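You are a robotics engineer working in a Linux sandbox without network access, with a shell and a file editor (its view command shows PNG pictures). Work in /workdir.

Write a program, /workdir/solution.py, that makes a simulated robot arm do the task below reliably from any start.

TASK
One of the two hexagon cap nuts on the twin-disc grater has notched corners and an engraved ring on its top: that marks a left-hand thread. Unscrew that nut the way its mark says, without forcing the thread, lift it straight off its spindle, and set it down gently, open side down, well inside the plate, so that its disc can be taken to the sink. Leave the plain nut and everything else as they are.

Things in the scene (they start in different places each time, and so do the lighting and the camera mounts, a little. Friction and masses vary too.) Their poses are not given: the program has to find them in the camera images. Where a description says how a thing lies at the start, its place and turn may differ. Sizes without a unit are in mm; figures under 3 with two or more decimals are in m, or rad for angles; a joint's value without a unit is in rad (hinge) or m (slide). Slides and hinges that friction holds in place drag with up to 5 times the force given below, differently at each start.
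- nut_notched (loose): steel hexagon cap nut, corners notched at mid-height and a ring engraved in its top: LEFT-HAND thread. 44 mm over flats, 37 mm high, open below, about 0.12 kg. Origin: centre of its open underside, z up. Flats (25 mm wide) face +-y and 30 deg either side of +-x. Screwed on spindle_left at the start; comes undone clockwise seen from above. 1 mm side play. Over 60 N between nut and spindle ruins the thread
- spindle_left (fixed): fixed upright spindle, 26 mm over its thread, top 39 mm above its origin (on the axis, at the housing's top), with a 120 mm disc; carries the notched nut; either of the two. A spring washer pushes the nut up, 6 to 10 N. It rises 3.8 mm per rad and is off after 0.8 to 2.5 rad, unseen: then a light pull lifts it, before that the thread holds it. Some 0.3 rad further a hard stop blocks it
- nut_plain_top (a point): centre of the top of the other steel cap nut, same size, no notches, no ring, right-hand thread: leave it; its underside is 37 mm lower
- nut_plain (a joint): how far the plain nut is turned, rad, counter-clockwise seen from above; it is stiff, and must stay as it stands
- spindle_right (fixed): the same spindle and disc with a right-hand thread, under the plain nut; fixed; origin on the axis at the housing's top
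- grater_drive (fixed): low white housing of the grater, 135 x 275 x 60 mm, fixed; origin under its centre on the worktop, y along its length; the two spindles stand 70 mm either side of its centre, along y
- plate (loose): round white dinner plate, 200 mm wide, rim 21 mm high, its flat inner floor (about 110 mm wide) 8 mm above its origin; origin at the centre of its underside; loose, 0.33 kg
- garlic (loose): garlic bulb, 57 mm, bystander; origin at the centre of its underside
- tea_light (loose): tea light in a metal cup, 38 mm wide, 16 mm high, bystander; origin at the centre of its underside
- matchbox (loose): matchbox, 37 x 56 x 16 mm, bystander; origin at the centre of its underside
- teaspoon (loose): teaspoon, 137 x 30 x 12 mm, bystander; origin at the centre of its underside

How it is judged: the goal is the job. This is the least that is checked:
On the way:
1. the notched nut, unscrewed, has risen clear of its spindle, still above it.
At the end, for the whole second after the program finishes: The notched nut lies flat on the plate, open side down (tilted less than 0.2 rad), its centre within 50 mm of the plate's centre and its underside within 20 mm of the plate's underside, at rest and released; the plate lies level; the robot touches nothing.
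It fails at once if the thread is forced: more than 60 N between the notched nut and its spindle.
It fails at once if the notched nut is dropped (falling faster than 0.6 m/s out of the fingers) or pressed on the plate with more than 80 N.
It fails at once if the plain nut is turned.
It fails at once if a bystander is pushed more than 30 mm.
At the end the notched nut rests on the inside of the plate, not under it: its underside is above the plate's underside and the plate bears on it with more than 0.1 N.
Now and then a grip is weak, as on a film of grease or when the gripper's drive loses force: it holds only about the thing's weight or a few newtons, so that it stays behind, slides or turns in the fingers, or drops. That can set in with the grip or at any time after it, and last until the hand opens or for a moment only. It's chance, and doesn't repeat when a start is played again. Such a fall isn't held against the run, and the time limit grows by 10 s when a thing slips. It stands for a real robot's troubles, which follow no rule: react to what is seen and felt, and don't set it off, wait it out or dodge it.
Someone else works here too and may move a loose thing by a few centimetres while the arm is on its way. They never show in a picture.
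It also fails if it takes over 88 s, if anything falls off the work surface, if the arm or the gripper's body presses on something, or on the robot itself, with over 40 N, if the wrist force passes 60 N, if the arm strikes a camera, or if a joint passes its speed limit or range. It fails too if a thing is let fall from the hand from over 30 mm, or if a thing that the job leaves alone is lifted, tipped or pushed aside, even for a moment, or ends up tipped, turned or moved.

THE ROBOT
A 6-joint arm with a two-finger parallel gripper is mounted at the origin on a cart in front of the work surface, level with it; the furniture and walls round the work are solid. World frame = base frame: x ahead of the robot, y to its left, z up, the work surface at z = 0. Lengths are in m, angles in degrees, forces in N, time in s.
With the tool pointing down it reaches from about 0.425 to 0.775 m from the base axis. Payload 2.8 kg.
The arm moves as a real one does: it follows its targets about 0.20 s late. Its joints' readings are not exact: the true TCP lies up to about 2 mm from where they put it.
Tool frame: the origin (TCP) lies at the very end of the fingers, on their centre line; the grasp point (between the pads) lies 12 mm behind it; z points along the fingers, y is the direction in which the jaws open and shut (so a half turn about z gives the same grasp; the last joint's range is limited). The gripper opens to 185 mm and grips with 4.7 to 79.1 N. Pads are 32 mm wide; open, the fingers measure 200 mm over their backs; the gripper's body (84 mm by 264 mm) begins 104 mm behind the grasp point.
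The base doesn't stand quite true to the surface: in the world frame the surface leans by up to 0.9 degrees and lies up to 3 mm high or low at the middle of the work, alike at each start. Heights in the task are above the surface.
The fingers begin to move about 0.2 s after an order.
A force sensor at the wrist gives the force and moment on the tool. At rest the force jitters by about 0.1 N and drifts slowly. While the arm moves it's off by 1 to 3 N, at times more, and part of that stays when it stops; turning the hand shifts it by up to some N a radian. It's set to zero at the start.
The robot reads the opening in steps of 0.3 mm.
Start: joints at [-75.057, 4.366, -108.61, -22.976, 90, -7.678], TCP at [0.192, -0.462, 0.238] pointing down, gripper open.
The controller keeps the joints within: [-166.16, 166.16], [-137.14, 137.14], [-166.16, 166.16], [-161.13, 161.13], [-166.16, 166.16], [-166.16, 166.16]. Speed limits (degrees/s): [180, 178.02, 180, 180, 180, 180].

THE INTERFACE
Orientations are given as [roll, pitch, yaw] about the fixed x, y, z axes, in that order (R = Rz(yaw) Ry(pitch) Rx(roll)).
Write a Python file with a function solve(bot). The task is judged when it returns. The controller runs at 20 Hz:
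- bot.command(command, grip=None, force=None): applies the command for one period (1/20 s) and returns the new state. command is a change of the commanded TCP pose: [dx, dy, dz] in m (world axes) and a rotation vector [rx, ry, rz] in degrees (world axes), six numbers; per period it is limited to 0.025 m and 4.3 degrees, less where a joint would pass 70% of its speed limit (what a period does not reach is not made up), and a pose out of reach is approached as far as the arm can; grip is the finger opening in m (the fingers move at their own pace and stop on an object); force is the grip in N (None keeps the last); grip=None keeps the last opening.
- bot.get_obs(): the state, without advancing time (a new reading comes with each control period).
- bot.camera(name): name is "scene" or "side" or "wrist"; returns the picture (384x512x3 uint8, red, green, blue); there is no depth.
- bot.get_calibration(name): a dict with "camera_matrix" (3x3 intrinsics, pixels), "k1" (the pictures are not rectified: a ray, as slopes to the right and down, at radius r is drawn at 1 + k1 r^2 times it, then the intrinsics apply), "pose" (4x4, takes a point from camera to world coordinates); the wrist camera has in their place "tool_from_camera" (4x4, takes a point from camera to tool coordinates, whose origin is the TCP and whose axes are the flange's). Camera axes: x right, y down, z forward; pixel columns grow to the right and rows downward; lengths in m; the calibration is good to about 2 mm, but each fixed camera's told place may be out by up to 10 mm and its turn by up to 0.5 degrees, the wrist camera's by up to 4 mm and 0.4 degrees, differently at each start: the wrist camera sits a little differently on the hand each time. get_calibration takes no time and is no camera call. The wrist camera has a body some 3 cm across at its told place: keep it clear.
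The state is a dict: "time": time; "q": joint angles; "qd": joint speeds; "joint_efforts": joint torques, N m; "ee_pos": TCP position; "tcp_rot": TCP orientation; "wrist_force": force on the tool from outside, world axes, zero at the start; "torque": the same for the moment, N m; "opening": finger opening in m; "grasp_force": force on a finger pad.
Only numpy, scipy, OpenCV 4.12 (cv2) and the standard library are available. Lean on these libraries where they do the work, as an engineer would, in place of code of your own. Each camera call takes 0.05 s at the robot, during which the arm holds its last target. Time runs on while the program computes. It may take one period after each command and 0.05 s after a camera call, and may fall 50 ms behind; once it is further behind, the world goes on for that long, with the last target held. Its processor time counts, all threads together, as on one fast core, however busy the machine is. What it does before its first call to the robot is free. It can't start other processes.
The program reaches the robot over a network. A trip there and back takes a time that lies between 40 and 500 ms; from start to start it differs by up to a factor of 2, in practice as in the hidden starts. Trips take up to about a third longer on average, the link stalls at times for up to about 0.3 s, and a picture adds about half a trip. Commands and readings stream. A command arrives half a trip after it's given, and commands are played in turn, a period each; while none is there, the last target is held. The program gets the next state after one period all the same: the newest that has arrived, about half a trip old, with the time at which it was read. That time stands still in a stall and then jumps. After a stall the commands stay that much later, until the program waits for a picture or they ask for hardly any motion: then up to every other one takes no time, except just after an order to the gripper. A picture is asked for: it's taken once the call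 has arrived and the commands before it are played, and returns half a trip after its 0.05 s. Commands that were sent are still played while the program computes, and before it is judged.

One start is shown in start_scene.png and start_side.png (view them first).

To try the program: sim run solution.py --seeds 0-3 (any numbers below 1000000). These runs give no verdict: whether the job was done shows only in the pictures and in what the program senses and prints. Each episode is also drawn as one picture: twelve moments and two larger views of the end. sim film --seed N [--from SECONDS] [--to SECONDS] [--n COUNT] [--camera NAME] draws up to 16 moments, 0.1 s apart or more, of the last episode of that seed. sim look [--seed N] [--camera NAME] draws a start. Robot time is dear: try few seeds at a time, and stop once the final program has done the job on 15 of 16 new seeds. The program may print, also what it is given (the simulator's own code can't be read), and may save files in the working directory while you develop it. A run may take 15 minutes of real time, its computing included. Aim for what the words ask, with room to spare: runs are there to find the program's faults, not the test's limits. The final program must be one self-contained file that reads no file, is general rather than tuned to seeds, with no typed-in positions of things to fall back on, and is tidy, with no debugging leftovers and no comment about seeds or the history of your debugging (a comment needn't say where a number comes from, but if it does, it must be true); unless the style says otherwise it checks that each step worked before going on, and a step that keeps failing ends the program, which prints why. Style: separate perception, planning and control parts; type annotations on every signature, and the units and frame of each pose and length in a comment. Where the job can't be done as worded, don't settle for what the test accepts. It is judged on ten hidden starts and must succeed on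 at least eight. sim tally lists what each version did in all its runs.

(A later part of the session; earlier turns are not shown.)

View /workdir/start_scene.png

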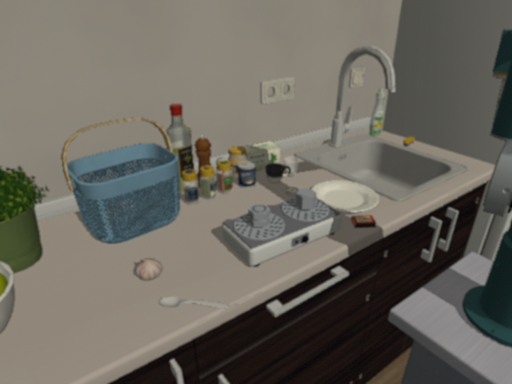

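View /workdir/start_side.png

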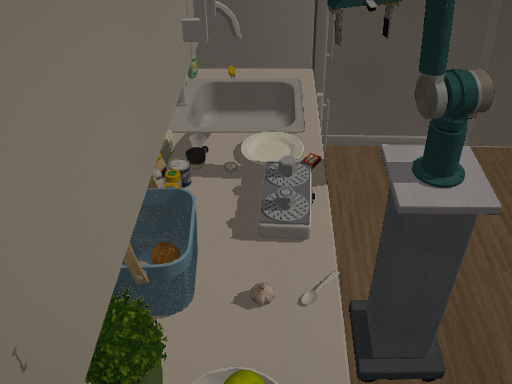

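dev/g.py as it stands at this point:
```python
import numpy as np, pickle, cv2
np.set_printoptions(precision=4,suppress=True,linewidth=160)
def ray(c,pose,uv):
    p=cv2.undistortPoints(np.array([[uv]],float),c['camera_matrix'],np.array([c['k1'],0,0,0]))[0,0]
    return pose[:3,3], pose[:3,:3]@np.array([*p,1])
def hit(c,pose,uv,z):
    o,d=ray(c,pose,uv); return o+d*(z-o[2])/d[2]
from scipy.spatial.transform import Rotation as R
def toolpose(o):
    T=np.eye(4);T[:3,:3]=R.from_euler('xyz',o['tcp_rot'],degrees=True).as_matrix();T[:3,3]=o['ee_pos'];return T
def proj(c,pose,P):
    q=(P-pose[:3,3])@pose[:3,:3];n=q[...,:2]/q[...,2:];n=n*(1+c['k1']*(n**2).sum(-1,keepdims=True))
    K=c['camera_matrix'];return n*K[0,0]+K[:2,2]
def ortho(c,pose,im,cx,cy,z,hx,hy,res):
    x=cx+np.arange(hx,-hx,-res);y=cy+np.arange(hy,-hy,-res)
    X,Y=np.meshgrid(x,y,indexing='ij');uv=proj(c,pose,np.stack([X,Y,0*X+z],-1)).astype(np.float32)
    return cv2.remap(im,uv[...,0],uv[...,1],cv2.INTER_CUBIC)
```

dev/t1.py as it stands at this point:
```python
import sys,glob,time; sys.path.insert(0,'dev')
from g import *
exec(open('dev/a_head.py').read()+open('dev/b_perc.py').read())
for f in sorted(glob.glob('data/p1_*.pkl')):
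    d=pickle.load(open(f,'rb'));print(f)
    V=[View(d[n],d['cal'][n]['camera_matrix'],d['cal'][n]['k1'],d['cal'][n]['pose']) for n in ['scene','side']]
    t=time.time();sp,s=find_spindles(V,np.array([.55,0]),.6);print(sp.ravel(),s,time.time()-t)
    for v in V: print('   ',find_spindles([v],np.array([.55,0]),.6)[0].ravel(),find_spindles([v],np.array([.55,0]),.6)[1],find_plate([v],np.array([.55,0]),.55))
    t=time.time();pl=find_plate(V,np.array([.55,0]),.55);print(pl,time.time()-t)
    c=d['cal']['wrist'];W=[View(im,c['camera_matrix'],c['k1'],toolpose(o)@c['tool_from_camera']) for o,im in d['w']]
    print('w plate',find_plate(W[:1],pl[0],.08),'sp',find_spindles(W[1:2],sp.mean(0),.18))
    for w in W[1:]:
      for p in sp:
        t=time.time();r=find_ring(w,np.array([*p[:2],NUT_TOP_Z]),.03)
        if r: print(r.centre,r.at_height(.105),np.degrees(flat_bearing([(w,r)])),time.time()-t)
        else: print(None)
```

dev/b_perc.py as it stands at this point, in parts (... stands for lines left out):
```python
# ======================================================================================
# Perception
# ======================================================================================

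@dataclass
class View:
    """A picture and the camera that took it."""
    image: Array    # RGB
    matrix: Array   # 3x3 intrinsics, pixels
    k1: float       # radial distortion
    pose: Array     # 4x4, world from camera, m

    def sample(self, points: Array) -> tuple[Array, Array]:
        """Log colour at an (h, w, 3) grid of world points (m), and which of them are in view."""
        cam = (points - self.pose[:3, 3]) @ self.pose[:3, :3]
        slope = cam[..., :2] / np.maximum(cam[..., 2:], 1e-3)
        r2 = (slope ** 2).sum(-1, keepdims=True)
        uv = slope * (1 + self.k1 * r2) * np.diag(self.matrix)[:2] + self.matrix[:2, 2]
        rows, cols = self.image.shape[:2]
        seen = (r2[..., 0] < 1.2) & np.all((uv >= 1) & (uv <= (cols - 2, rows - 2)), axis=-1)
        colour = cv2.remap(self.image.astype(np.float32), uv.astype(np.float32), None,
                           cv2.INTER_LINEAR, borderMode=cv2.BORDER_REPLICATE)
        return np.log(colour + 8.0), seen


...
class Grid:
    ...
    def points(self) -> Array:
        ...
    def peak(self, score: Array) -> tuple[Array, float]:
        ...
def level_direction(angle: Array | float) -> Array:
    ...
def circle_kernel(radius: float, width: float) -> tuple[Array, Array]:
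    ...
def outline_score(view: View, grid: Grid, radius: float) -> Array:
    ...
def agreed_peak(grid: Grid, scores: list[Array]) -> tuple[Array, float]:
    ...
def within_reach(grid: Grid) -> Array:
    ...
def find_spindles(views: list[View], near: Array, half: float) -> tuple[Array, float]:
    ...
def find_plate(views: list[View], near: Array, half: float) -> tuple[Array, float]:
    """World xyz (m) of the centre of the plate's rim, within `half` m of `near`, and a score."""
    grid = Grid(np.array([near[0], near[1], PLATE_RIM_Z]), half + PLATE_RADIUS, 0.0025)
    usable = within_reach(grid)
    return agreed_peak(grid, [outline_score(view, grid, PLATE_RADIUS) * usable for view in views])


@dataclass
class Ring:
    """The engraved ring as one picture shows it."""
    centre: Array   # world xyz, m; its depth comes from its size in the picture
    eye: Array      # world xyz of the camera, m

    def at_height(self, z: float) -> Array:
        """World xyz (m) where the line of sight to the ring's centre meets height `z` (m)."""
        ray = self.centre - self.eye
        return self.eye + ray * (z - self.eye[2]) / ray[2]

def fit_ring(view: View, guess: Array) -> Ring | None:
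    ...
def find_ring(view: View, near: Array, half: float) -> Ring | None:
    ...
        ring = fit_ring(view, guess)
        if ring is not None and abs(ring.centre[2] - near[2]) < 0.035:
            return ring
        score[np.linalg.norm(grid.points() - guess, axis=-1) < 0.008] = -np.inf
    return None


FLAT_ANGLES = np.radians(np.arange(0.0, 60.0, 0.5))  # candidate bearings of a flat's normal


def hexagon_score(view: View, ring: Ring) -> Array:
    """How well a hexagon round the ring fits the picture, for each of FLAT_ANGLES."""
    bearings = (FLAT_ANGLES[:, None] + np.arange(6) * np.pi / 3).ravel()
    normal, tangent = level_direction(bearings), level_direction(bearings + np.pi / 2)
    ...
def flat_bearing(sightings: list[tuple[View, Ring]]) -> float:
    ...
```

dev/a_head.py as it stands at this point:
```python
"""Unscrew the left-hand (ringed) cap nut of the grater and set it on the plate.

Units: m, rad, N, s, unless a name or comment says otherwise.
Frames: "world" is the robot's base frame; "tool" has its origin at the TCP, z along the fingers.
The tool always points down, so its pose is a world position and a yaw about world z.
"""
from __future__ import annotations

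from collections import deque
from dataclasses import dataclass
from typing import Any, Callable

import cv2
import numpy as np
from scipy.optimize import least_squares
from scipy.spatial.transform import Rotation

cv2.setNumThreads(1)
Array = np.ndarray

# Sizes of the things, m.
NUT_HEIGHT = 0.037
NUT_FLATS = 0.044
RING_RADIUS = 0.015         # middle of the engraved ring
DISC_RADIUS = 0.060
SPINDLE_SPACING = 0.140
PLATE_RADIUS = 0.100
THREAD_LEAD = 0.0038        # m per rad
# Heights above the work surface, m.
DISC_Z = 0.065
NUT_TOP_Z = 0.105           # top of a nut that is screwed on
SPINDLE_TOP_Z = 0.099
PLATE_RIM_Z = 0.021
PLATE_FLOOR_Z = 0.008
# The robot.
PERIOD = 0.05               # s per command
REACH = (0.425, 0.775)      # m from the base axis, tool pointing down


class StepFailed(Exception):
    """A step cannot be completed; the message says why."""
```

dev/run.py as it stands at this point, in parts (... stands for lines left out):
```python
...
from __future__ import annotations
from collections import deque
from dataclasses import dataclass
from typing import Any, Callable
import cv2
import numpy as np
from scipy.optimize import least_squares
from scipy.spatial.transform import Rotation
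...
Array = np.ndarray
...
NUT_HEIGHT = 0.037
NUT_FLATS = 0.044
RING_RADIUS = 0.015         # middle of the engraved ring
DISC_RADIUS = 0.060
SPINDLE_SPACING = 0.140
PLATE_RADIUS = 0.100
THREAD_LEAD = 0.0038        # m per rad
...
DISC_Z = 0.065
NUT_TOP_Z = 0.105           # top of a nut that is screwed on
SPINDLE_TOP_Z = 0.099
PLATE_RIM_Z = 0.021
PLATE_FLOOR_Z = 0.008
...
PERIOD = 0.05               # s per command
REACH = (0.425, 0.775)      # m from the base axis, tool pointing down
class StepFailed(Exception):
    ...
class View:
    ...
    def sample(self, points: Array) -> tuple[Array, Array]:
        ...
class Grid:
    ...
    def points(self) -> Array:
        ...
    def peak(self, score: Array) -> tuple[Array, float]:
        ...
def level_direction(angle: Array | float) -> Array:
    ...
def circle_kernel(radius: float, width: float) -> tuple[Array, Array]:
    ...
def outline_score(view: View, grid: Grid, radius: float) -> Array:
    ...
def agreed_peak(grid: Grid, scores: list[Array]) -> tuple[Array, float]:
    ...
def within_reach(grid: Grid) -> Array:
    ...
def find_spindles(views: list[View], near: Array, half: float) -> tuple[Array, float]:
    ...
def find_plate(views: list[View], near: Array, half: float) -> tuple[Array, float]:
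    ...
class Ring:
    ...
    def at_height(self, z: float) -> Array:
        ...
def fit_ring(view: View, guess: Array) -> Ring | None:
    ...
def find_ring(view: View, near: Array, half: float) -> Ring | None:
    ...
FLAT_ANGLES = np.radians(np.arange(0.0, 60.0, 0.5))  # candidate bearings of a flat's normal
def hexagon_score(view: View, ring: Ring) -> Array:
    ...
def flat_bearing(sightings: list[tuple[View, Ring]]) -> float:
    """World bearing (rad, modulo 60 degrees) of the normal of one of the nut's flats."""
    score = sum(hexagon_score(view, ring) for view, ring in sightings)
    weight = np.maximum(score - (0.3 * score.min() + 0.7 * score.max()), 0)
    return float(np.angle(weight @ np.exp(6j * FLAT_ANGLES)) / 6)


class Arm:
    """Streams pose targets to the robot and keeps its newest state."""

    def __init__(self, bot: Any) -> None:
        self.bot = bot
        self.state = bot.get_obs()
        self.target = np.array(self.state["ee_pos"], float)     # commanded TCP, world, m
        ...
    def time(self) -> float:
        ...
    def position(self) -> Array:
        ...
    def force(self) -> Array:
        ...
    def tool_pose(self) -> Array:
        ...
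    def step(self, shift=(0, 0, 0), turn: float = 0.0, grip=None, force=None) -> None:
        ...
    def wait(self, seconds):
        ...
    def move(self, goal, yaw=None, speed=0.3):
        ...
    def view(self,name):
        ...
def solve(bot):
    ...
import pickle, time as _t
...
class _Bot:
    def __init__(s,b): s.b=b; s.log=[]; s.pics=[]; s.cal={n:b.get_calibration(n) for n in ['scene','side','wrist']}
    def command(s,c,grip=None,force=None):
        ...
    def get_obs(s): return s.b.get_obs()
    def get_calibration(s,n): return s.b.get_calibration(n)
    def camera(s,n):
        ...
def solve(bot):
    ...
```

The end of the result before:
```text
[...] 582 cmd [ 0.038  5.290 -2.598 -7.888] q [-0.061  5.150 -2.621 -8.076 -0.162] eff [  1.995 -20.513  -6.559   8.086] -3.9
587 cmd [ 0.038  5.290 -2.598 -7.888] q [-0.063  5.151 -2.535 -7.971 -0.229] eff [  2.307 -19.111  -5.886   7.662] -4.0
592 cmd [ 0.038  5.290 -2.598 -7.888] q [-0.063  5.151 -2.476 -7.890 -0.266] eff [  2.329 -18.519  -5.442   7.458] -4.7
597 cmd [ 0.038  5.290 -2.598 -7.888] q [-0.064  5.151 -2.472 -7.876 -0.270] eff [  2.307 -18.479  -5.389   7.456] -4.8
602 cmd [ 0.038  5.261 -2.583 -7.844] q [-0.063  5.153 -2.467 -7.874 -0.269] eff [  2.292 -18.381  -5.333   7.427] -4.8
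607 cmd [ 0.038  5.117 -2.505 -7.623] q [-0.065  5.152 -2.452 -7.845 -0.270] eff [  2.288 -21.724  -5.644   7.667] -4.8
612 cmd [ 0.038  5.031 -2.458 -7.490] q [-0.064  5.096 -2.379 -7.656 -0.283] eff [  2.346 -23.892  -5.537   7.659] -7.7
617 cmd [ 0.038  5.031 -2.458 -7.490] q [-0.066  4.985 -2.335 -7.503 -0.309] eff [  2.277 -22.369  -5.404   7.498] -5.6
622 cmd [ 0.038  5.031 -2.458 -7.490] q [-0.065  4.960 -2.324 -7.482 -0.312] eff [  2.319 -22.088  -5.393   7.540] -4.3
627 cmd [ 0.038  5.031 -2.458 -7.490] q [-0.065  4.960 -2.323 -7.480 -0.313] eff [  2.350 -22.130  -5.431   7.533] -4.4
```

```bash
cd /workdir; cat > dev/t2.py <<'E'
import sys,glob,time; sys.path.insert(0,'dev')
from g import *
exec(open('dev/a_head.py').read()+open('dev/b_perc.py').read())
d=pickle.load(open(sys.argv[1],'rb'));c=d['cal']['wrist']
W=[(View(im,c['camera_matrix'],c['k1'],toolpose(o)@c['tool_from_camera']),o) for n,im,o,k in d['pics'] if n=='wrist']
I=[];J=[]
for v,o in W:
    r=find_ring(v,np.array([.56,.235,.105]),.02)
    T=toolpose(o);print(r.centre,'tool',(r.centre-T[:3,3])@T[:3,:3],'dist',np.linalg.norm(r.centre-r.eye),np.degrees(flat_bearing([(v,r)])),o['tcp_rot'][2])
    im=ortho(c,v.pose,v.image,*r.centre,.04,.04,.00021)[:380,:380];im=cv2.normalize(im,None,0,255,cv2.NORM_MINMAX)
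    s=hexagon_score(v,r);cv2.polylines(im,[np.int32(np.c_[np.arange(120)*3,379-s*100])],False,(255,0,0));I.append(im)
cv2.imwrite('data/b.png',np.vstack([np.hstack(I[:4]),np.hstack(I[4:8])])[...,::-1])
E
python3 dev/t2.py data/run_-122.319_657.102.pkl
```

View /workdir/data/b.png

```text
[0.5564 0.2382 0.0979] tool [ 0.0504 -0.0502  0.1128] dist 0.33272117353829883 10.710254805521508 18.46745873075378
[0.5575 0.2391 0.1033] tool [-0.002  -0.0018  0.0325] dist 0.258710926777532 12.663381812963834 -43.291103071866324
[0.5546 0.2328 0.0996] tool [-0.0045  0.0017  0.0362] dist 0.26269455759717636 7.8099912179109845 28.705559828234115
[0.561  0.2291 0.1015] tool [-0.0078  0.0018  0.0343] dist 0.26210950520784154 10.23071161314041 100.70999969441854
[0.5608 0.229  0.1039] tool [-0.0055 -0.001  -0.023 ] dist 0.20890540283358525 10.789385146592293 99.48543795732614
[0.5609 0.2295 0.1042] tool [-0.0054 -0.0008 -0.0232] dist 0.20861730453585337 9.488247566704544 99.52512751497665
[0.5578 0.2361 0.116 ] tool [-0.0052 -0.0007 -0.0235] dist 0.20832689586093078 -21.964534091579544 7.111684056196275
[0.5577 0.2359 0.1175] tool [-0.0052 -0.0007 -0.0234] dist 0.20836737634651925 -22.01758226869443 7.109399168005237
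```

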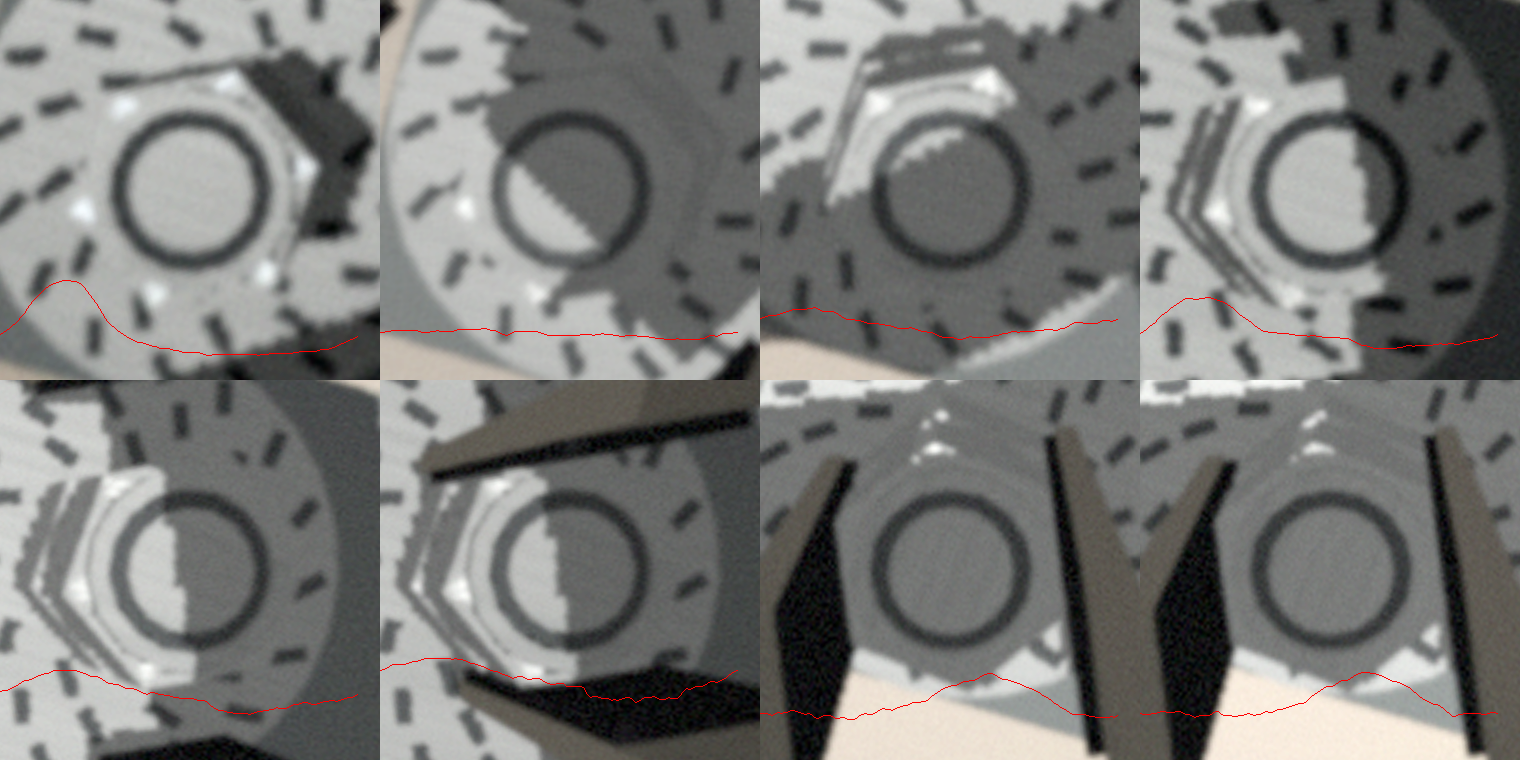

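```bash
cd /workdir; python3 - <<'E'
s=open('dev/b_perc.py').read()
a=s.index('FLAT_ANGLES = ')
s=s[:a]+'''FLAT_ANGLES = np.radians(np.arange(60.0))  # candidate bearings of a flat's normal


def hexagon_score(view: View, ring: Ring) -> Array:
    """How well a hexagon round the ring fits the picture, for each of FLAT_ANGLES."""
    bearings = (FLAT_ANGLES[:, None] + np.arange(6) * np.pi / 3).ravel()
    normal, tangent = level_direction(bearings), level_direction(bearings + np.pi / 2)
    facing = normal @ (ring.eye - ring.centre) > NUT_FLATS / 2 + 0.015
    along = np.linspace(-0.0105, 0.0105, 15)[:, None] * tangent[:, None]

    def edge(depth: float) -> Array:
        """Strength of each flat's straight level edge, `depth` m below the nut's top."""
        middle = ring.centre - (0, 0, depth) + along
        lines = np.array([view.sample(middle + apothem * normal[:, None])[0].mean(-1)
                          for apothem in NUT_FLATS / 2 + np.arange(-2, 3) * 0.0007])
        across = (lines[2:] - lines[:-2])[..., 1:-1]
        lengthwise = (lines[..., 2:] - lines[..., :-2])[1:-1] / 2
        straight = across / np.sqrt(across ** 2 + 9 * lengthwise ** 2 + 0.03 ** 2)
        return np.abs(straight.mean(-1)).max(0) ** 2

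    # The chamfered corners catch the light: they outshine the metal on either side.
    spots = level_direction(bearings[:, None] + np.pi / 6 + np.array([-0.25, 0.0, 0.25]))
    light = view.sample(ring.centre - (0, 0, 0.001) + 0.0225 * spots)[0].mean(-1)
    glint = np.clip((light[:, 1] - np.maximum(light[:, 0], light[:, 2])) / 0.15, 0, 1)
    sides = facing * (edge(NUT_HEIGHT / 2) + edge(NUT_HEIGHT))
    return (edge(0.002) + 0.5 * sides + 0.7 * glint).reshape(-1, 6).mean(1)


def flat_bearing(sightings: list[tuple[View, Ring]]) -> float:
    """World bearing (rad, modulo 60 degrees) of the normal of one of the nut's flats."""
    score = sum(hexagon_score(view, ring) for view, ring in sightings)
    weight = np.maximum(score - (0.35 * score.min() + 0.65 * score.max()), 0)
    return float(np.angle(weight @ np.exp(6j * FLAT_ANGLES)) / 6)


'''
s=s.replace("    image: Array    # RGB","    image: Array    # RGB, float32").replace("self.image.astype(np.float32)","self.image")
open('dev/b_perc.py','w').write(s)
s=open('dev/a_head.py').read()
s=s.replace("RING_RADIUS = 0.015 ","RING_RADIUS = 0.0143").replace("NUT_TOP_Z = 0.105","NUT_TOP_Z = 0.112")
open('dev/a_head.py','w').write(s)
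E
sed -i 's/View(im,/View(np.float32(im),/; s/View(d\[n\],/View(np.float32(d[n]),/' dev/t1.py dev/t2.py
sed -i 's/np.arange(120)\*3,379-s\*100/np.arange(60)*6,379-s*300/; s/ortho(c,v.pose,v.image,/ortho(c,v.pose,np.uint8(v.image),/' dev/t2.py
python3 dev/t2.py data/run_-122.319_657.102.pkl; python3 dev/t1.py | grep -E "^\[.*\] \["
cat > dev/t3.py <<'E'
import sys,glob,time; sys.path.insert(0,'dev')
from g import *
exec(open('dev/a_head.py').read()+open('dev/b_perc.py').read())
def fitc(v,c,R0):
    c=c.copy();sp=level_direction(np.linspace(0,2*np.pi,180,endpoint=False));eye=v.pose[:3,3]
    for k in range(4):
        rr=R0+np.arange(-25,26)*(.0002 if k<2 else .0001)
        col,seen=v.sample(c+sp[:,None]*rr[:,None]);p=col.mean(-1) if R0<.08 else col[...,1]-col[...,0]
        g=-np.gradient(cv2.GaussianBlur(p,(0,0),3,sigmaY=.5),axis=1);pts=(sp[:,:2]*rr[g.argmax(1)][:,None])[seen.all(1)]
        if len(pts)<120: return None
        f=least_squares(lambda x:np.linalg.norm(pts-x[:2],axis=1)-x[2],[0,0,R0],loss='cauchy',f_scale=.0004)
        c=eye+(c+np.append(f.x[:2],0)-eye)*R0/f.x[2]
    return c
for f in sorted(glob.glob('data/p1_*.pkl')):
    d=pickle.load(open(f,'rb'));print(f)
    c=d['cal']['wrist'];W=[View(np.float32(im),c['camera_matrix'],c['k1'],toolpose(o)@c['tool_from_camera']) for o,im in d['w']]
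    print('plate',fitc(W[0],find_plate(W[:1],np.array([.48,-.14]),.08)[0],.1))
    sp,_=find_spindles(W[1:2],np.array([.53,.2]),.2)
    for w in W[1:]: print([fitc(w,p,.06) for p in sp])
E
python3 dev/t3.py
```

View /workdir/data/b.png

```text
[0.559  0.2355 0.113 ] tool [ 0.052  -0.0468  0.0977] dist 0.31719606561030383 10.747579521742738 18.46745873075378
[0.5597 0.2356 0.1146] tool [ 0.002  -0.0007  0.0211] dist 0.24661794644065504 10.330109800540109 -43.291103071866324
[0.5587 0.234  0.1111] tool [-0.0004  0.0026  0.0247] dist 0.2504534297218583 10.821464851342025 28.705559828234115
[0.5611 0.2335 0.1129] tool [-0.0035  0.0027  0.0229] dist 0.24985754491021103 10.54404423059408 100.70999969441854
[0.5611 0.2333 0.1126] tool [-0.0013  0.     -0.0317] dist 0.1991609364619024 9.669390013059704 99.48543795732614
[0.5612 0.2338 0.1129] tool [-0.0012  0.0002 -0.032 ] dist 0.19888209712991783 9.62279801643001 99.52512751497665
[0.562  0.2356 0.1247] tool [-0.001   0.0004 -0.0322] dist 0.19860117366720445 -22.51056416602079 7.111684056196275
[0.562  0.2354 0.1263] tool [-0.0011  0.0004 -0.0321] dist 0.1986428190902044 -22.99802248630392 7.109399168005237
[0.5118 0.1023 0.1096] [0.5112 0.1022 0.105 ] 15.010239561017647 0.04862546920776367
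[0.5114 0.1024 0.1103] [0.5105 0.1023 0.105 ] 13.857414208745194 0.03933000564575195
[0.5471 0.1404 0.11  ] [0.547  0.1408 0.105 ] -18.784474475749683 0.020358562469482422
[0.5468 0.1401 0.1109] [0.5466 0.1409 0.105 ] -19.822275268674183 0.0256195068359375
[0.5592 0.2366 0.1133] [0.5594 0.2398 0.105 ] 10.45030951813922 0.02270793914794922
[0.5589 0.2359 0.1142] [0.5591 0.2406 0.105 ] 10.49057451351931 0.030265331268310547
data/p1_-75.0555_-0.00975.pkl
plate [ 0.4804 -0.1561  0.0217]
[array([0.512 , 0.1018, 0.0639]), array([0.5462, 0.2385, 0.0609])]
[array([0.5115, 0.1019, 0.0638]), array([0.5459, 0.2386, 0.0616])]
data/p1_-75.0568_-0.00975.pkl
plate [ 0.4944 -0.1265  0.0235]
[array([0.5238, 0.2128, 0.0491]), array([0.5094, 0.3543, 0.0629])]
[array([0.5225, 0.2133, 0.0543]), None]
data/p1_-75.0573_-0.00975.pkl
plate [ 0.4663 -0.1478  0.0245]
[array([0.5473, 0.1401, 0.0632]), array([0.5091, 0.276 , 0.063 ])]
[array([0.5469, 0.14  , 0.0641]), array([0.5089, 0.276 , 0.0631])]
data/p1_-75.0587_-0.00975.pkl
plate [ 0.4725 -0.1402  0.0214]
[array([0.5198, 0.1016, 0.0658]), array([0.5594, 0.2363, 0.0651])]
[array([0.5194, 0.101 , 0.0654]), array([0.5592, 0.2358, 0.0655])]
```

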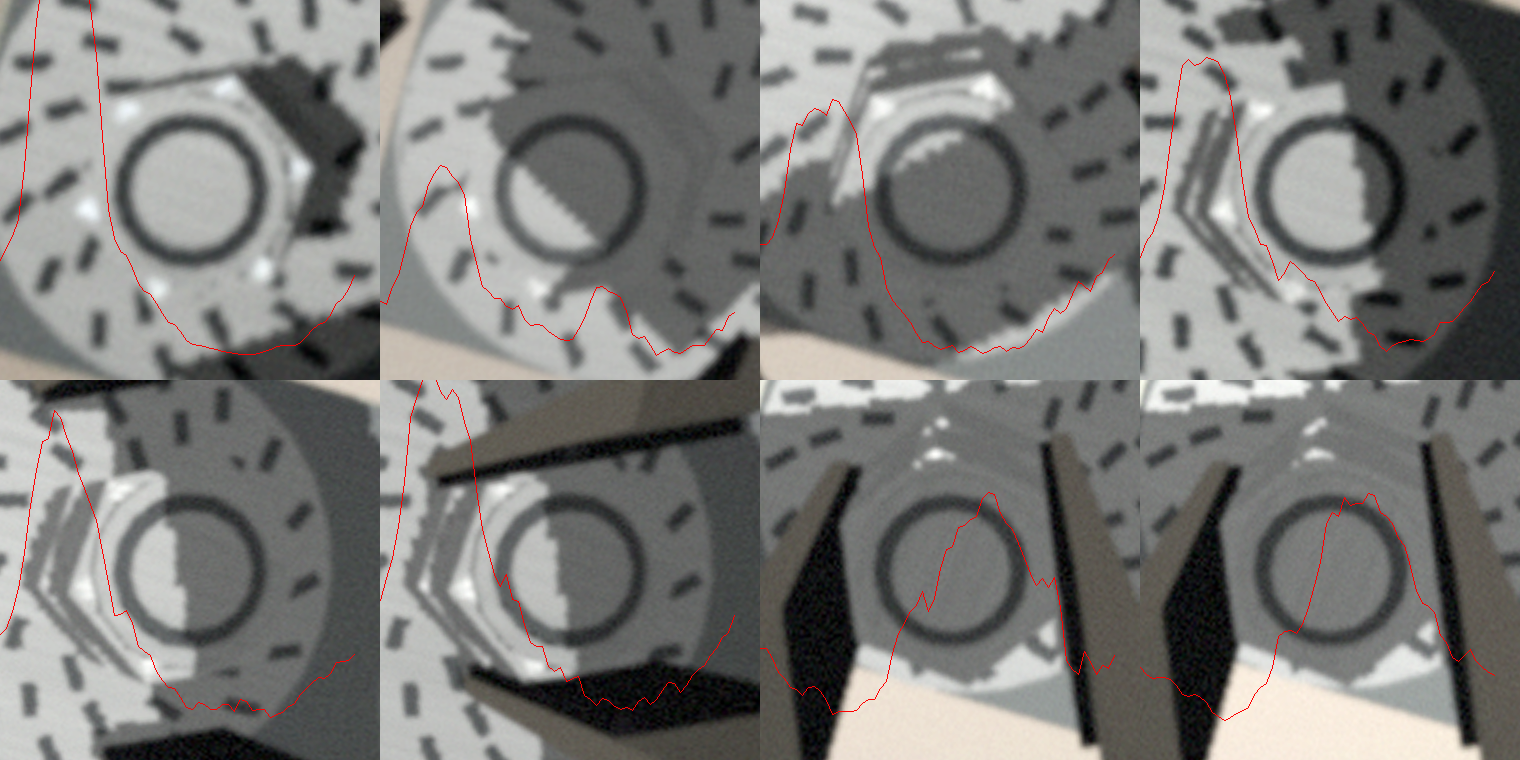

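```bash
cd /workdir; cat > dev/a_head.py <<'E'
"""Unscrew the left-hand (ringed) cap nut of the grater and set it down on the plate.

Units: m, rad, N, N m and s, unless a comment says otherwise.
Frames: "world" is the robot's base frame, z up; "tool" has its origin at the TCP, z along the
fingers and y along the jaws' travel. The tool always points down, so its pose is a world
position and a yaw, counter-clockwise about world z.

Parts: perception (pictures -> places), planning (places -> poses and speeds),
control (streams them to the robot), and the job, which runs and checks the steps.
"""
from __future__ import annotations

from dataclasses import dataclass
from typing import Any

import cv2
import numpy as np
from scipy.optimize import least_squares
from scipy.spatial.transform import Rotation

cv2.setNumThreads(1)
Array = np.ndarray

# Sizes of the things, m.
NUT_HEIGHT = 0.037
NUT_FLATS = 0.044
RING_RADIUS = 0.0143        # to the middle of the engraved groove
DISC_RADIUS = 0.060
SPINDLE_SPACING = 0.140
HOUSING_HALF = (0.1375, 0.0675)  # half the grater's length and width
PLATE_RADIUS = 0.100
THREAD_LEAD = 0.0038        # m per rad
# Heights above the work surface, m.
DISC_Z = 0.064
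NUT_TOP_Z = 0.111           # of a nut that is screwed on
PLATE_RIM_Z = 0.021
PLATE_FLOOR_Z = 0.008
# The robot.
PERIOD = 0.05               # s per command
REACH = (0.425, 0.775)      # m from the base axis, tool pointing down
SENSOR_LEVER = 0.23         # m from the wrist sensor to a gripped nut
UP = np.array([0.0, 0.0, 1.0])


class StepFailed(Exception):
    """A step cannot be completed; the message says why."""


class GripFailed(Exception):
    """The grip is no good and must be taken afresh; the message says why."""


E
cat > dev/c_plan.py <<'E'
# ======================================================================================
# Planning
# ======================================================================================

SURVEY_Z = 0.21             # TCP height for a wide look, world, m
CARRY_Z = 0.14              # TCP height at which a held nut clears the other one, world, m
LOOK_GAP = 0.025            # TCP above a nut's top for a close look, m
GRIP_DEPTH = 0.027          # TCP below a gripped nut's top, m
JAWS_OPEN = 0.075           # m
JAWS_SHUT = 0.030           # m; well under the nut's width, so an empty hand shows
SOFT_GRIP = 6.0             # N; too weak to force the thread if the flats are askew
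FIRM_GRIP = 25.0            # N
WIND_UP = 1.1               # rad of counter-clockwise wrist turn taken before unscrewing
TURN_RATE = 0.22            # rad/s; stops well short of the hard stop in spite of the lag
TURN_LIMIT = 3.0            # rad; the nut must be off by then
PULL_HELD = 4.5             # N of pull that show that the thread still holds
PULL_AIM = 8.0              # N of pull kept up while turning
PULL_STUCK = 13.0           # N of pull that show that a nut is not coming
TWIST_LIMIT = 0.2           # N m that show the hard stop
FREE_RISE = 0.005           # m of rise without resistance that show that the nut is off


def bearing(point: Array) -> float:
    """Direction (rad) of a world point (m) seen from the base axis."""
    return float(np.arctan2(point[1], point[0]))


def above(point: Array, z: float) -> Array:
    """The world point (m) at height `z` (m) on the vertical through `point`."""
    return np.array([point[0], point[1], z])


def jaw_yaw(flat: float, preferred: float) -> float:
    """Tool yaw nearest `preferred` that squares the jaws to a flat facing `flat` (world, rad)."""
    return preferred + (flat + np.pi / 2 - preferred + np.pi / 6) % (np.pi / 3) - np.pi / 6


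def arc_path(start: Array, goal: Array, yaws: tuple[float, float], speed: float) -> Array:
    """Smooth path round the base axis: one row of world x, y, z (m) and yaw (rad) per period.

    `speed` is the peak speed, m/s.
    """
    ends = np.array([[np.hypot(p[0], p[1]), bearing(p), p[2], yaw]
                     for p, yaw in zip((start, goal), yaws)])
    seconds = max(0.4, np.pi / 2 * np.linalg.norm(goal - start) / speed,
                  abs(yaws[1] - yaws[0]) / 0.8)
    count = int(np.ceil(seconds / PERIOD))
    blend = (1 - np.cos(np.pi * np.arange(1, count + 1) / count)) / 2
    radius, angle, z, yaw = (ends[0] + blend[:, None] * (ends[1] - ends[0])).T
    return np.column_stack([radius * np.cos(angle), radius * np.sin(angle), z, yaw])


def thread_speeds(held: bool, pull: float, risen: float) -> tuple[float, float]:
    """Upward speed (m/s) and clockwise rate (rad/s) for a nut on its spindle.

    The nut is turned only while the thread holds it against the `pull` (N), so the turning ends
    by itself when it comes off; `risen` (m) is its free rise since. The hand never goes down:
    joint friction throws it sideways when it reverses.
    """
    if held:
        return TURN_RATE * THREAD_LEAD * np.clip(1 + (PULL_AIM - pull) / 12, 0, 2), TURN_RATE
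    return (0.0008 if risen < 0.0015 else 0.002), 0.0


def side_relief(moment: Array) -> Array:
    """Level world velocity (m/s) that yields to the side load shown by a wrist `moment` (N m)."""
    load = np.array([-moment[1], moment[0], 0.0]) / SENSOR_LEVER
    return np.clip(0.00012 * (load - np.clip(load, -5.0, 5.0)), -0.0015, 0.0015)


def grater_distance(point: Array, spindles: Array) -> float:
    """Level distance (m) from a world point to the grater's housing; 0 above it."""
    length = (spindles[1] - spindles[0])[:2] / np.linalg.norm((spindles[1] - spindles[0])[:2])
    local = np.array([length, (-length[1], length[0])]) @ (point - spindles.mean(0))[:2]
    return float(np.linalg.norm(np.maximum(np.abs(local) - HOUSING_HALF, 0)))


def roomiest_yaw(nut: Array, flat: float, spindles: Array) -> float:
    """Tool yaw (world, rad) that keeps the fingers round a loose nut farthest from the grater."""
    def room(yaw: float) -> float:
        reach = JAWS_OPEN / 2 * level_direction(yaw + np.pi / 2)
        fingers = (nut + reach, nut - reach)
        if grater_distance(nut, spindles) > 0:
            return min(grater_distance(finger, spindles) for finger in fingers)
        return min(np.linalg.norm((finger - s)[:2]) for finger in fingers for s in spindles)

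    return max((jaw_yaw(flat, bearing(nut)) + k * np.pi / 3 for k in (0, -1, 1)), key=room)


E
cat >> dev/b_perc.py <<'E'
def spindle_axis(rings: list[Ring], yaws: list[float]) -> tuple[Array, Array]:
    """Centre of the nut's top (world, m) and the wrist camera's level error (m, at yaw 0).

    The nut stays put while the camera's error turns with the hand, so like sightings at
    different tool yaws (world, rad) tell the two apart.
    """
    z = float(np.mean([ring.centre[2] for ring in rings]))
    turns = [Rotation.from_euler("z", yaw).as_matrix()[:2, :2] for yaw in yaws]
    model = np.vstack([np.hstack([np.eye(2), turn]) for turn in turns])
    seen = np.hstack([ring.at_height(z)[:2] for ring in rings])
    x, y, error_x, error_y = np.linalg.lstsq(model, seen, rcond=None)[0]
    return np.array([x, y, z]), np.array([error_x, error_y, 0.0])


def slide_in_hand(before: Ring, after: Ring) -> float:
    """How far (m) the nut has slid towards the fingertips between two tool-frame sightings."""
    ray = after.centre - after.eye
    offset = (before.centre - after.eye)[:2]
    return float(after.eye[2] + ray[2] * (offset @ ray[:2]) / (ray[:2] @ ray[:2]) - before.centre[2])


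E
python3 - <<'E'
s=open('dev/b_perc.py').read()
s=s.replace('''    """The engraved ring as one picture shows it."""
    centre: Array   # world xyz, m; its depth comes from its size in the picture
    eye: Array      # world xyz of the camera, m
''','''    """The engraved ring as one picture shows it, in the world frame unless said otherwise."""
    centre: Array   # xyz, m; its depth comes from its size in the picture
    eye: Array      # xyz of the camera, m

    def in_frame(self, pose: Array) -> Ring:
        """The same sighting in the frame whose 4x4 world pose (m) is given."""
        return Ring(*((point - pose[:3, 3]) @ pose[:3, :3] for point in (self.centre, self.eye)))
''')
open('dev/b_perc.py','w').write(s)
E
cat > dev/d_ctl.py <<'E'
# ======================================================================================
# Control
# ======================================================================================

class Arm:
    """Streams pose targets to the robot and keeps its newest state."""

    def __init__(self, bot: Any) -> None:
        self.bot = bot
        self.state = bot.get_obs()
        self.target = self.position                             # commanded TCP, world, m
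        self.yaw = float(np.radians(self.state["tcp_rot"][2]))  # commanded yaw, world, rad
        self.stale = 0                                          # periods without a new reading

    @property
    def position(self) -> Array:
        """TCP as read, world, m."""
        return np.array(self.state["ee_pos"], float)

    @property
    def pose(self) -> Array:
        """4x4 world from tool as read, m."""
        pose = np.eye(4)
        pose[:3, :3] = Rotation.from_euler("xyz", self.state["tcp_rot"], degrees=True).as_matrix()
        pose[:3, 3] = self.position
        return pose

    @property
    def wrench(self) -> Array:
        """Force (N) and moment (N m) on the tool, world axes."""
        return np.concatenate([self.state["wrist_force"], self.state["torque"]])

    @property
    def opening(self) -> float:
        """Gap between the pads, m."""
        return float(self.state["opening"])

    @property
    def empty(self) -> bool:
        """Whether the jaws have shut past the nut's width."""
        return self.opening < NUT_FLATS - 0.003

    def step(self, shift: Array = 0 * UP, turn: float = 0.0,
             grip: float | None = None, force: float | None = None) -> None:
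        """One period: move the target by `shift` (world, m) and `turn` (rad about world z)."""
        self.target = self.target + shift
        self.yaw += turn
        previous = self.state["time"]
        self.state = self.bot.command([*shift, 0.0, 0.0, np.degrees(turn)], grip, force)
        self.stale = self.stale + 1 if self.state["time"] == previous else 0

    def feel(self, velocity: Array, rate: float = 0.0) -> None:
        """One period at `velocity` (world, m/s) and `rate` (rad/s); none while the link stalls."""
        seconds = PERIOD if self.stale < 2 else 0.0
        self.step(velocity * seconds, rate * seconds)

    def wait(self, seconds: float) -> Array:
        """Hold still for `seconds` of the robot's time; returns the mean of the last wrenches."""
        end, wrenches = self.state["time"] + seconds, []
        while self.state["time"] < end:
            self.step()
            wrenches.append(self.wrench)
        return np.mean(wrenches[-4:], axis=0)

    def settle(self) -> None:
        """Wait until the arm has arrived at its target."""
        for _ in range(60):
            yaw_error = (np.radians(self.state["tcp_rot"][2]) - self.yaw + np.pi) % (2 * np.pi) - np.pi
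            if np.linalg.norm(self.position - self.target) < 0.003 and abs(yaw_error) < 0.01:
                self.wait(0.25)
                return
            self.step()
        raise StepFailed("the arm does not reach its target")

    def move(self, goal: Array, yaw: float | None = None, speed: float = 0.3,
             carrying: bool = False) -> None:
        """Go to `goal` (world, m) and `yaw` (world, rad) at up to `speed` (m/s)."""
        start_force = self.wrench[2]
        for row in arc_path(self.target, goal, (self.yaw, self.yaw if yaw is None else yaw), speed):
            self.step(row[:3] - self.target, row[3] - self.yaw)
            if carrying and self.empty:
                raise GripFailed("the nut fell out of the fingers")
            if self.wrench[2] - start_force > 15.0:
                self.move(self.position + 0.02 * UP)
                raise StepFailed("the hand met something on its way")

    def open_jaws(self) -> None:
        """Let go, and check that the jaws have opened."""
        self.step(grip=JAWS_OPEN)
        for _ in range(60):
            if self.opening > JAWS_OPEN - 0.005:
                return
            self.step()
        raise StepFailed("the jaws do not open")

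    def shut_jaws(self, force: float) -> None:
        """Close with `force` (N) until the jaws stand still on something, or are shut."""
        self.step(grip=JAWS_SHUT, force=force)
        self.wait(0.5)
        for _ in range(20):
            before = self.opening
            self.wait(0.15)
            if abs(self.opening - before) < 0.0004 and self.opening < JAWS_OPEN - 0.005:
                return
        raise StepFailed("the jaws do not close")

    def look(self, camera: str = "wrist") -> View:
        """Take a picture and place its camera in the world."""
        image = np.asarray(self.bot.camera(camera), np.float32)
        self.state = self.bot.get_obs()
        told = self.bot.get_calibration(camera)
        pose = self.pose @ told["tool_from_camera"] if camera == "wrist" else told["pose"]
        return View(image, np.array(told["camera_matrix"]), told["k1"], np.array(pose))


class Thread:
    """Works a gripped nut off its spindle by feel."""

    def __init__(self, arm: Arm) -> None:
        self.arm = arm
        self.turned = 0.0           # rad clockwise, over all grips
        self.rest = np.zeros(6)     # the wrench with the hand round the nut but not touching it

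    def load(self) -> Array:
        """The wrench from the nut (world axes); checks the grip and that nothing is forced."""
        load = self.arm.wrench - self.rest
        if self.arm.empty or self.arm.state["grasp_force"] < 0.5 * FIRM_GRIP:
            raise GripFailed("the grip lost its force")
        if abs(load[2]) > 30.0 or np.linalg.norm(load[3:5]) / SENSOR_LEVER > 30.0:
            raise GripFailed("the load on the thread grew too high")
        return load

    def unscrew(self) -> None:
        """Turn clockwise under a light pull until the nut has risen freely by FREE_RISE."""
        arm = self.arm
        held_at, holding_pull, stops = arm.position[2], PULL_HELD, 0
        deadline = arm.state["time"] + 35.0
        while arm.position[2] - held_at < FREE_RISE:
            load = self.load()
            pull = -load[2]
            if self.turned > TURN_LIMIT or stops > 2 or arm.state["time"] > deadline:
                raise StepFailed("the nut does not come off its thread")
            start_yaw = arm.yaw
            if load[5] > TWIST_LIMIT:
                # At the hard stop: turn back from it, and pull harder before turning again.
                arm.move(arm.target, arm.yaw + 0.15)
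                arm.wait(0.5)
                holding_pull, stops = PULL_STUCK, stops + 1
            else:
                held = pull > holding_pull
                if held:
                    held_at, holding_pull = arm.position[2], PULL_HELD
                rise, rate = thread_speeds(held, pull, arm.position[2] - held_at)
                arm.feel(rise * UP + side_relief(load[3:]), -rate)
            self.turned += start_yaw - arm.yaw

    def lift(self, z: float) -> bool:
        """Raise the TCP straight up to world height `z` (m); False if the nut catches."""
        arm, speed = self.arm, 0.002
        while arm.target[2] < z:
            load = self.load()
            if -load[2] > PULL_STUCK:
                return False
            speed = min(speed + 0.008 * PERIOD, 0.03)
            arm.feel(speed * UP + side_relief(load[3:]))
        return True


def touch_down(arm: Arm, floor_z: float) -> bool:
    """Creep down until the load is borne; False if it isn't by TCP height `floor_z` (world, m)."""
    rest = arm.wait(0.3)[2]
    felt = 0
    while felt < 2:
        if arm.target[2] < floor_z:
            return False
        felt = felt + 1 if arm.wrench[2] - rest > 2.0 else 0
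        arm.feel(-UP * (0.0 if felt else 0.003))
        if felt == 2 and arm.wait(0.3)[2] - rest < 1.0:
            felt = 0
    return True


E
cat > dev/e_job.py <<'E'
# ======================================================================================
# The job
# ======================================================================================

class Job:
    """Runs the steps in turn and checks each before going on."""

    def __init__(self, arm: Arm) -> None:
        self.arm = arm
        self.thread = Thread(arm)
        self.spindles = np.zeros((2, 3))    # centres of the discs, world, m
        self.plate = np.zeros(3)            # centre of the plate's rim, world, m
        self.axis = np.zeros(3)             # a point on the ringed nut's spindle, world, m
        self.camera_error = np.zeros(3)     # of the wrist camera at yaw 0, world axes, m
        self.nut = np.zeros(3)              # centre of the ringed nut's top, world, m
        self.flat = 0.0                     # bearing of one of its flats, world, rad
        self.gripped: Ring | None = None    # its ring just after gripping, tool frame

    def report(self, message: str) -> None:
        """Print a message with the robot's time."""
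        print(f"{self.arm.state['time']:5.1f} s  {message}")

    def run(self) -> None:
        """Do the whole task, taking a fresh grip whenever one fails."""
        self.survey()
        self.measure_spindle(*self.pick_out_nut())
        for _ in range(5):
            try:
                if self.on_spindle():
                    self.grip(jaw_yaw(self.flat, bearing(self.nut) + WIND_UP))
                    self.take_off_spindle()
                else:
                    self.grip(roomiest_yaw(self.nut, self.flat, self.spindles))
                    self.pick_up()
                self.set_on_plate()
            except GripFailed as trouble:
                self.report(f"{trouble}; looking for the nut again")
            self.let_go()
            self.find_nut_again()
            if self.on_plate():
                self.report("done: the nut stands on the plate")
                return
        raise StepFailed("the nut is not on the plate after five grips")

    # ---- finding things ----

    def survey(self) -> None:
        """Find the grater and the plate roughly with the fixed cameras."""
        middle = np.array([np.mean(REACH), 0.0])
        for _ in range(3):
            views = [self.arm.look("scene"), self.arm.look("side")]
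            self.spindles, grater_score = find_spindles(views, middle, 0.55)
            self.plate, plate_score = find_plate(views, middle, 0.5)
            if grater_score > 0.15 and plate_score > 0.3:
                self.report(f"grater seen (score {grater_score:.2f}), plate seen ({plate_score:.2f})")
                return
        raise StepFailed("the fixed cameras do not show the grater and the plate")

    def pick_out_nut(self) -> tuple[View, Ring]:
        """Look down on both nuts until exactly one of them shows the ring."""
        arm = self.arm
        arm.step(grip=2 * JAWS_OPEN)
        for turn, lift in ((0.0, 0.0), (0.6, 0.05), (-0.6, 0.08)):
            middle = self.spindles.mean(0)
            arm.move(above(middle, SURVEY_Z + lift), bearing(middle) + turn, speed=0.45)
            arm.settle()
            view = arm.look()
            spindles, score = find_spindles([view], middle, 0.19)
            if score > 0.25:
                self.spindles = spindles
            rings = [find_ring(view, above(disc, NUT_TOP_Z), 0.025) for disc in self.spindles]
            rings = [ring for ring in rings if ring is not None]
            if len(rings) == 1:
                return view, rings[0]
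        raise StepFailed("cannot tell which nut has the ring")

    def close_look(self, top: Array, yaw: float) -> tuple[View, Ring]:
        """Sight the ring from just above `top` (world, m), at tool `yaw` (rad) or near it."""
        for turn in (0.0, -0.3, 0.3):
            self.arm.move(top + LOOK_GAP * UP, yaw + turn, speed=0.2)
            self.arm.settle()
            view = self.arm.look()
            ring = find_ring(view, top, 0.015)
            if ring is not None:
                return view, ring
        raise StepFailed("the ring is not to be seen from close by")

    def measure_spindle(self, view: View, ring: Ring) -> None:
        """From a first sighting, get the nut's axis and flats exactly by two close looks."""
        top = ring.at_height(NUT_TOP_Z)
        grip_yaw = jaw_yaw(flat_bearing([(view, ring)]), bearing(top) + WIND_UP)
        self.arm.step(grip=JAWS_OPEN)
        sightings, yaws = [], []
        for yaw in (grip_yaw - np.pi / 2, grip_yaw):
            sightings.append(self.close_look(top, yaw))
            yaws.append(self.arm.yaw)
        self.nut, self.camera_error = spindle_axis([seen for _, seen in sightings], yaws)
        if np.linalg.norm(self.camera_error) > 0.012 or abs(self.nut[2] - NUT_TOP_Z) > 0.012:
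            raise StepFailed("the close looks at the nut do not agree")
        self.axis = self.nut.copy()
        self.flat = flat_bearing([(view, ring), *sightings])
        self.report(f"ringed nut's top at {np.round(self.nut, 4)} m")

    def find_nut_again(self) -> None:
        """Find the released nut: under the hand, or else wherever it has come to stand."""
        arm = self.arm
        view = arm.look()
        ring = find_ring(view, arm.position - LOOK_GAP * UP, 0.02)
        if ring is None:
            view, ring = self.close_look(self.search_for_nut(), arm.yaw)
        self.flat = flat_bearing([(view, ring)])
        self.nut = ring.centre - Rotation.from_euler("z", arm.yaw).apply(self.camera_error)
        if self.on_spindle():
            self.nut = above(self.axis, self.nut[2])
        elif np.linalg.norm((self.nut - self.plate)[:2]) < PLATE_RADIUS:
            self.update_plate(view)

    def search_for_nut(self) -> Array:
        """Top of the nut (world, m), upright on its spindle, the grater, plate or worktop."""
        arm = self.arm
        arm.move(above(arm.target, max(arm.target[2], CARRY_Z)))
        for spot in (arm.target, self.spindles.mean(0), self.plate):
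            arm.move(above(spot, SURVEY_Z), bearing(spot))
            arm.settle()
            view = arm.look()
            for z, on_grater in ((NUT_TOP_Z, True), (NUT_HEIGHT + PLATE_FLOOR_Z, False)):
                ring = find_ring(view, above(spot, z), 0.2)
                if ring is not None and on_grater == (grater_distance(ring.centre, self.spindles) == 0):
                    arm.move(above(ring.centre, SURVEY_Z))
                    return ring.centre
        raise StepFailed("the nut is not to be seen upright; it may have tipped over")

    def update_plate(self, view: View) -> None:
        """Measure the plate in a wrist picture; someone may have moved it."""
        plate, score = find_plate([view], self.plate, 0.09)
        if score < 0.2:
            raise StepFailed("the plate is not to be seen")
        self.plate = plate - Rotation.from_euler("z", self.arm.yaw).apply(self.camera_error)

    def on_spindle(self) -> bool:
        """Whether the nut, as last seen, is on its spindle."""
        return bool(np.linalg.norm((self.nut - self.axis)[:2]) < 0.008)

    def on_plate(self) -> bool:
        """Whether the nut, as last seen, stands on the middle of the plate's floor."""
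        return bool(np.linalg.norm((self.nut - self.plate)[:2]) < 0.03
                    and abs(self.nut[2] - PLATE_FLOOR_Z - NUT_HEIGHT) < 0.012)

    def ring_in_hand(self, view: View) -> Ring:
        """The gripped nut's ring in a wrist picture, tool frame."""
        ring = find_ring(view, self.arm.position + GRIP_DEPTH * UP, 0.015)
        if ring is None or self.arm.empty:
            raise GripFailed("the nut is not to be seen between the fingers")
        return ring.in_frame(self.arm.pose)

    def slide(self, view: View) -> float:
        """How far (m) the nut has slid down in the fingers since it was gripped."""
        return slide_in_hand(self.gripped, self.ring_in_hand(view))

    # ---- handling the nut ----

    def grip(self, yaw: float) -> None:
        """Grip the nut by two flats, at tool `yaw` (world, rad) or as near as they feel square."""
        arm = self.arm
        if abs(yaw - arm.yaw) > 0.1:
            arm.move(self.nut + LOOK_GAP * UP, yaw)
            arm.settle()
        goal = self.nut - GRIP_DEPTH * UP + arm.target - arm.position
        arm.move(above(goal, arm.target[2]), yaw)
        # End on an upward stroke, so that the joints' friction is already taken up for the lift.
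        arm.move(goal - 0.003 * UP, speed=0.06)
        arm.move(goal, speed=0.008)
        arm.wait(0.5)
        for turn in (-0.3, 0.6, None):
            self.thread.rest = arm.wait(0.2)
            arm.shut_jaws(SOFT_GRIP)
            if arm.empty:
                raise GripFailed("the jaws closed on nothing")
            if arm.opening < NUT_FLATS + 0.003:
                break
            if turn is None:
                raise GripFailed("the jaws do not lie on the flats")
            arm.open_jaws()
            arm.move(arm.target, yaw := yaw + turn)
            arm.settle()
        arm.shut_jaws(FIRM_GRIP)
        self.gripped = self.ring_in_hand(arm.look())
        self.report(f"gripped, jaws at {1000 * arm.opening:.1f} mm")

    def take_off_spindle(self) -> None:
        """Unscrew the gripped nut and lift it straight up, clear of the spindle."""
        for _ in range(3):
            self.thread.unscrew()
            # Fingers that slide up a held nut feel just like a nut that has come off.
            if self.slide(self.arm.look()) > FREE_RISE / 2:
                raise GripFailed("the nut slid in the fingers")
            self.report(f"off the thread after {self.thread.turned:.2f} rad")
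            if self.thread.lift(CARRY_Z):
                return
        raise StepFailed("the nut keeps catching on its spindle")

    def pick_up(self) -> None:
        """Lift a loose gripped nut to the carrying height."""
        arm = self.arm
        arm.move(arm.target + 0.008 * UP, speed=0.03, carrying=True)
        arm.wait(0.3)
        if self.slide(arm.look()) > 0.004:
            raise GripFailed("the nut slid in the fingers")
        arm.move(above(arm.target, CARRY_Z), speed=0.12, carrying=True)

    def set_on_plate(self) -> None:
        """Carry the nut to the middle of the plate and lower it until the plate bears it."""
        arm = self.arm
        arm.wait(0.3)
        slide = self.slide(arm.look())
        arm.move(above(arm.target, CARRY_Z + max(slide, 0.0)), carrying=True)
        arm.move(above(self.plate, arm.target[2]), speed=0.22, carrying=True)
        for _ in range(4):
            arm.settle()
            view = arm.look()
            self.update_plate(view)
            slide = self.slide(view)
            resting_z = PLATE_FLOOR_Z + NUT_HEIGHT - GRIP_DEPTH + slide  # of the TCP, world
            hover = above(self.plate, resting_z + 0.022)
            if np.linalg.norm(hover - arm.target) < 0.012:
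                break
            arm.move(hover, speed=0.12, carrying=True)
        else:
            raise StepFailed("the plate does not stay put")
        arm.move(above(self.plate, resting_z + 0.009), speed=0.04, carrying=True)
        # Held softly, the nut slides in the fingers before it can press hard on the plate.
        arm.step(force=2 * SOFT_GRIP)
        arm.settle()
        if not touch_down(arm, resting_z - 0.016):
            raise GripFailed("the plate was not felt")
        self.report(f"touched down {1000 * (arm.position[2] - resting_z):+.1f} mm from the "
                    f"expected height; slide in the fingers {1000 * slide:.1f} mm")

    def let_go(self) -> None:
        """Open the jaws and rise to a close look's height above the nut."""
        self.arm.open_jaws()
        self.arm.move(self.arm.target + (GRIP_DEPTH + LOOK_GAP) * UP, speed=0.1)
        self.arm.settle()


def solve(bot: Any) -> None:
    """Entry point: do the task, or print why it had to stop."""
    job = Job(Arm(bot))
    try:
        job.run()
    except StepFailed as reason:
        job.report(f"stopped: {reason}")
E
cat > dev/build.sh <<'E'
cd /workdir; cat dev/a_head.py dev/b_perc.py dev/c_plan.py dev/d_ctl.py dev/e_job.py > solution.py; cat solution.py dev/log.py > dev/run.py
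E
sh dev/build.sh; sim run dev/run.py --seeds 0-1
```

```text
seed 0: ran (41.22 s, 1.08 s of it while the program computed)
  peaks (forces smoothed over 0.04 s; joint_speed as a share of its limit): {'wrist_N': 13.71, 'joint_speed': 0.38}
  printed:
      0.4 s  grater seen (score 0.39), plate seen (0.69)
      9.0 s  ringed nut's top at [0.5608 0.235  0.1127] m
     13.8 s  gripped, jaws at 44.0 mm
     24.3 s  off the thread after 1.02 rad
     37.7 s  touched down +4.5 mm from the expected height; slide in the fingers -0.2 mm
     39.8 s  done: the nut stands on the plate
    /workdir/data/run_-122.319_657.102.pkl
seed 1: ran (43.01 s, 1.22 s of it while the program computed)
  peaks (forces smoothed over 0.04 s; joint_speed as a share of its limit): {'wrist_N': 13.09, 'joint_speed': 0.38}
  printed:
      0.3 s  grater seen (score 0.40), plate seen (0.73)
      9.4 s  ringed nut's top at [0.5475 0.1361 0.1112] m
     14.2 s  gripped, jaws at 44.0 mm
     27.0 s  off the thread after 1.76 rad
     39.5 s  touched down +4.7 mm from the expected height; slide in the fingers -0.0 mm
     41.6 s  done: the nut stands on the plate
    /workdir/data/run_-104.414_676.645.pkl
seed 0 drawn, picture: /workdir/pics/film_8_0.png
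seed 1 drawn, picture: /workdir/pics/film_8_1.png
2 run
```

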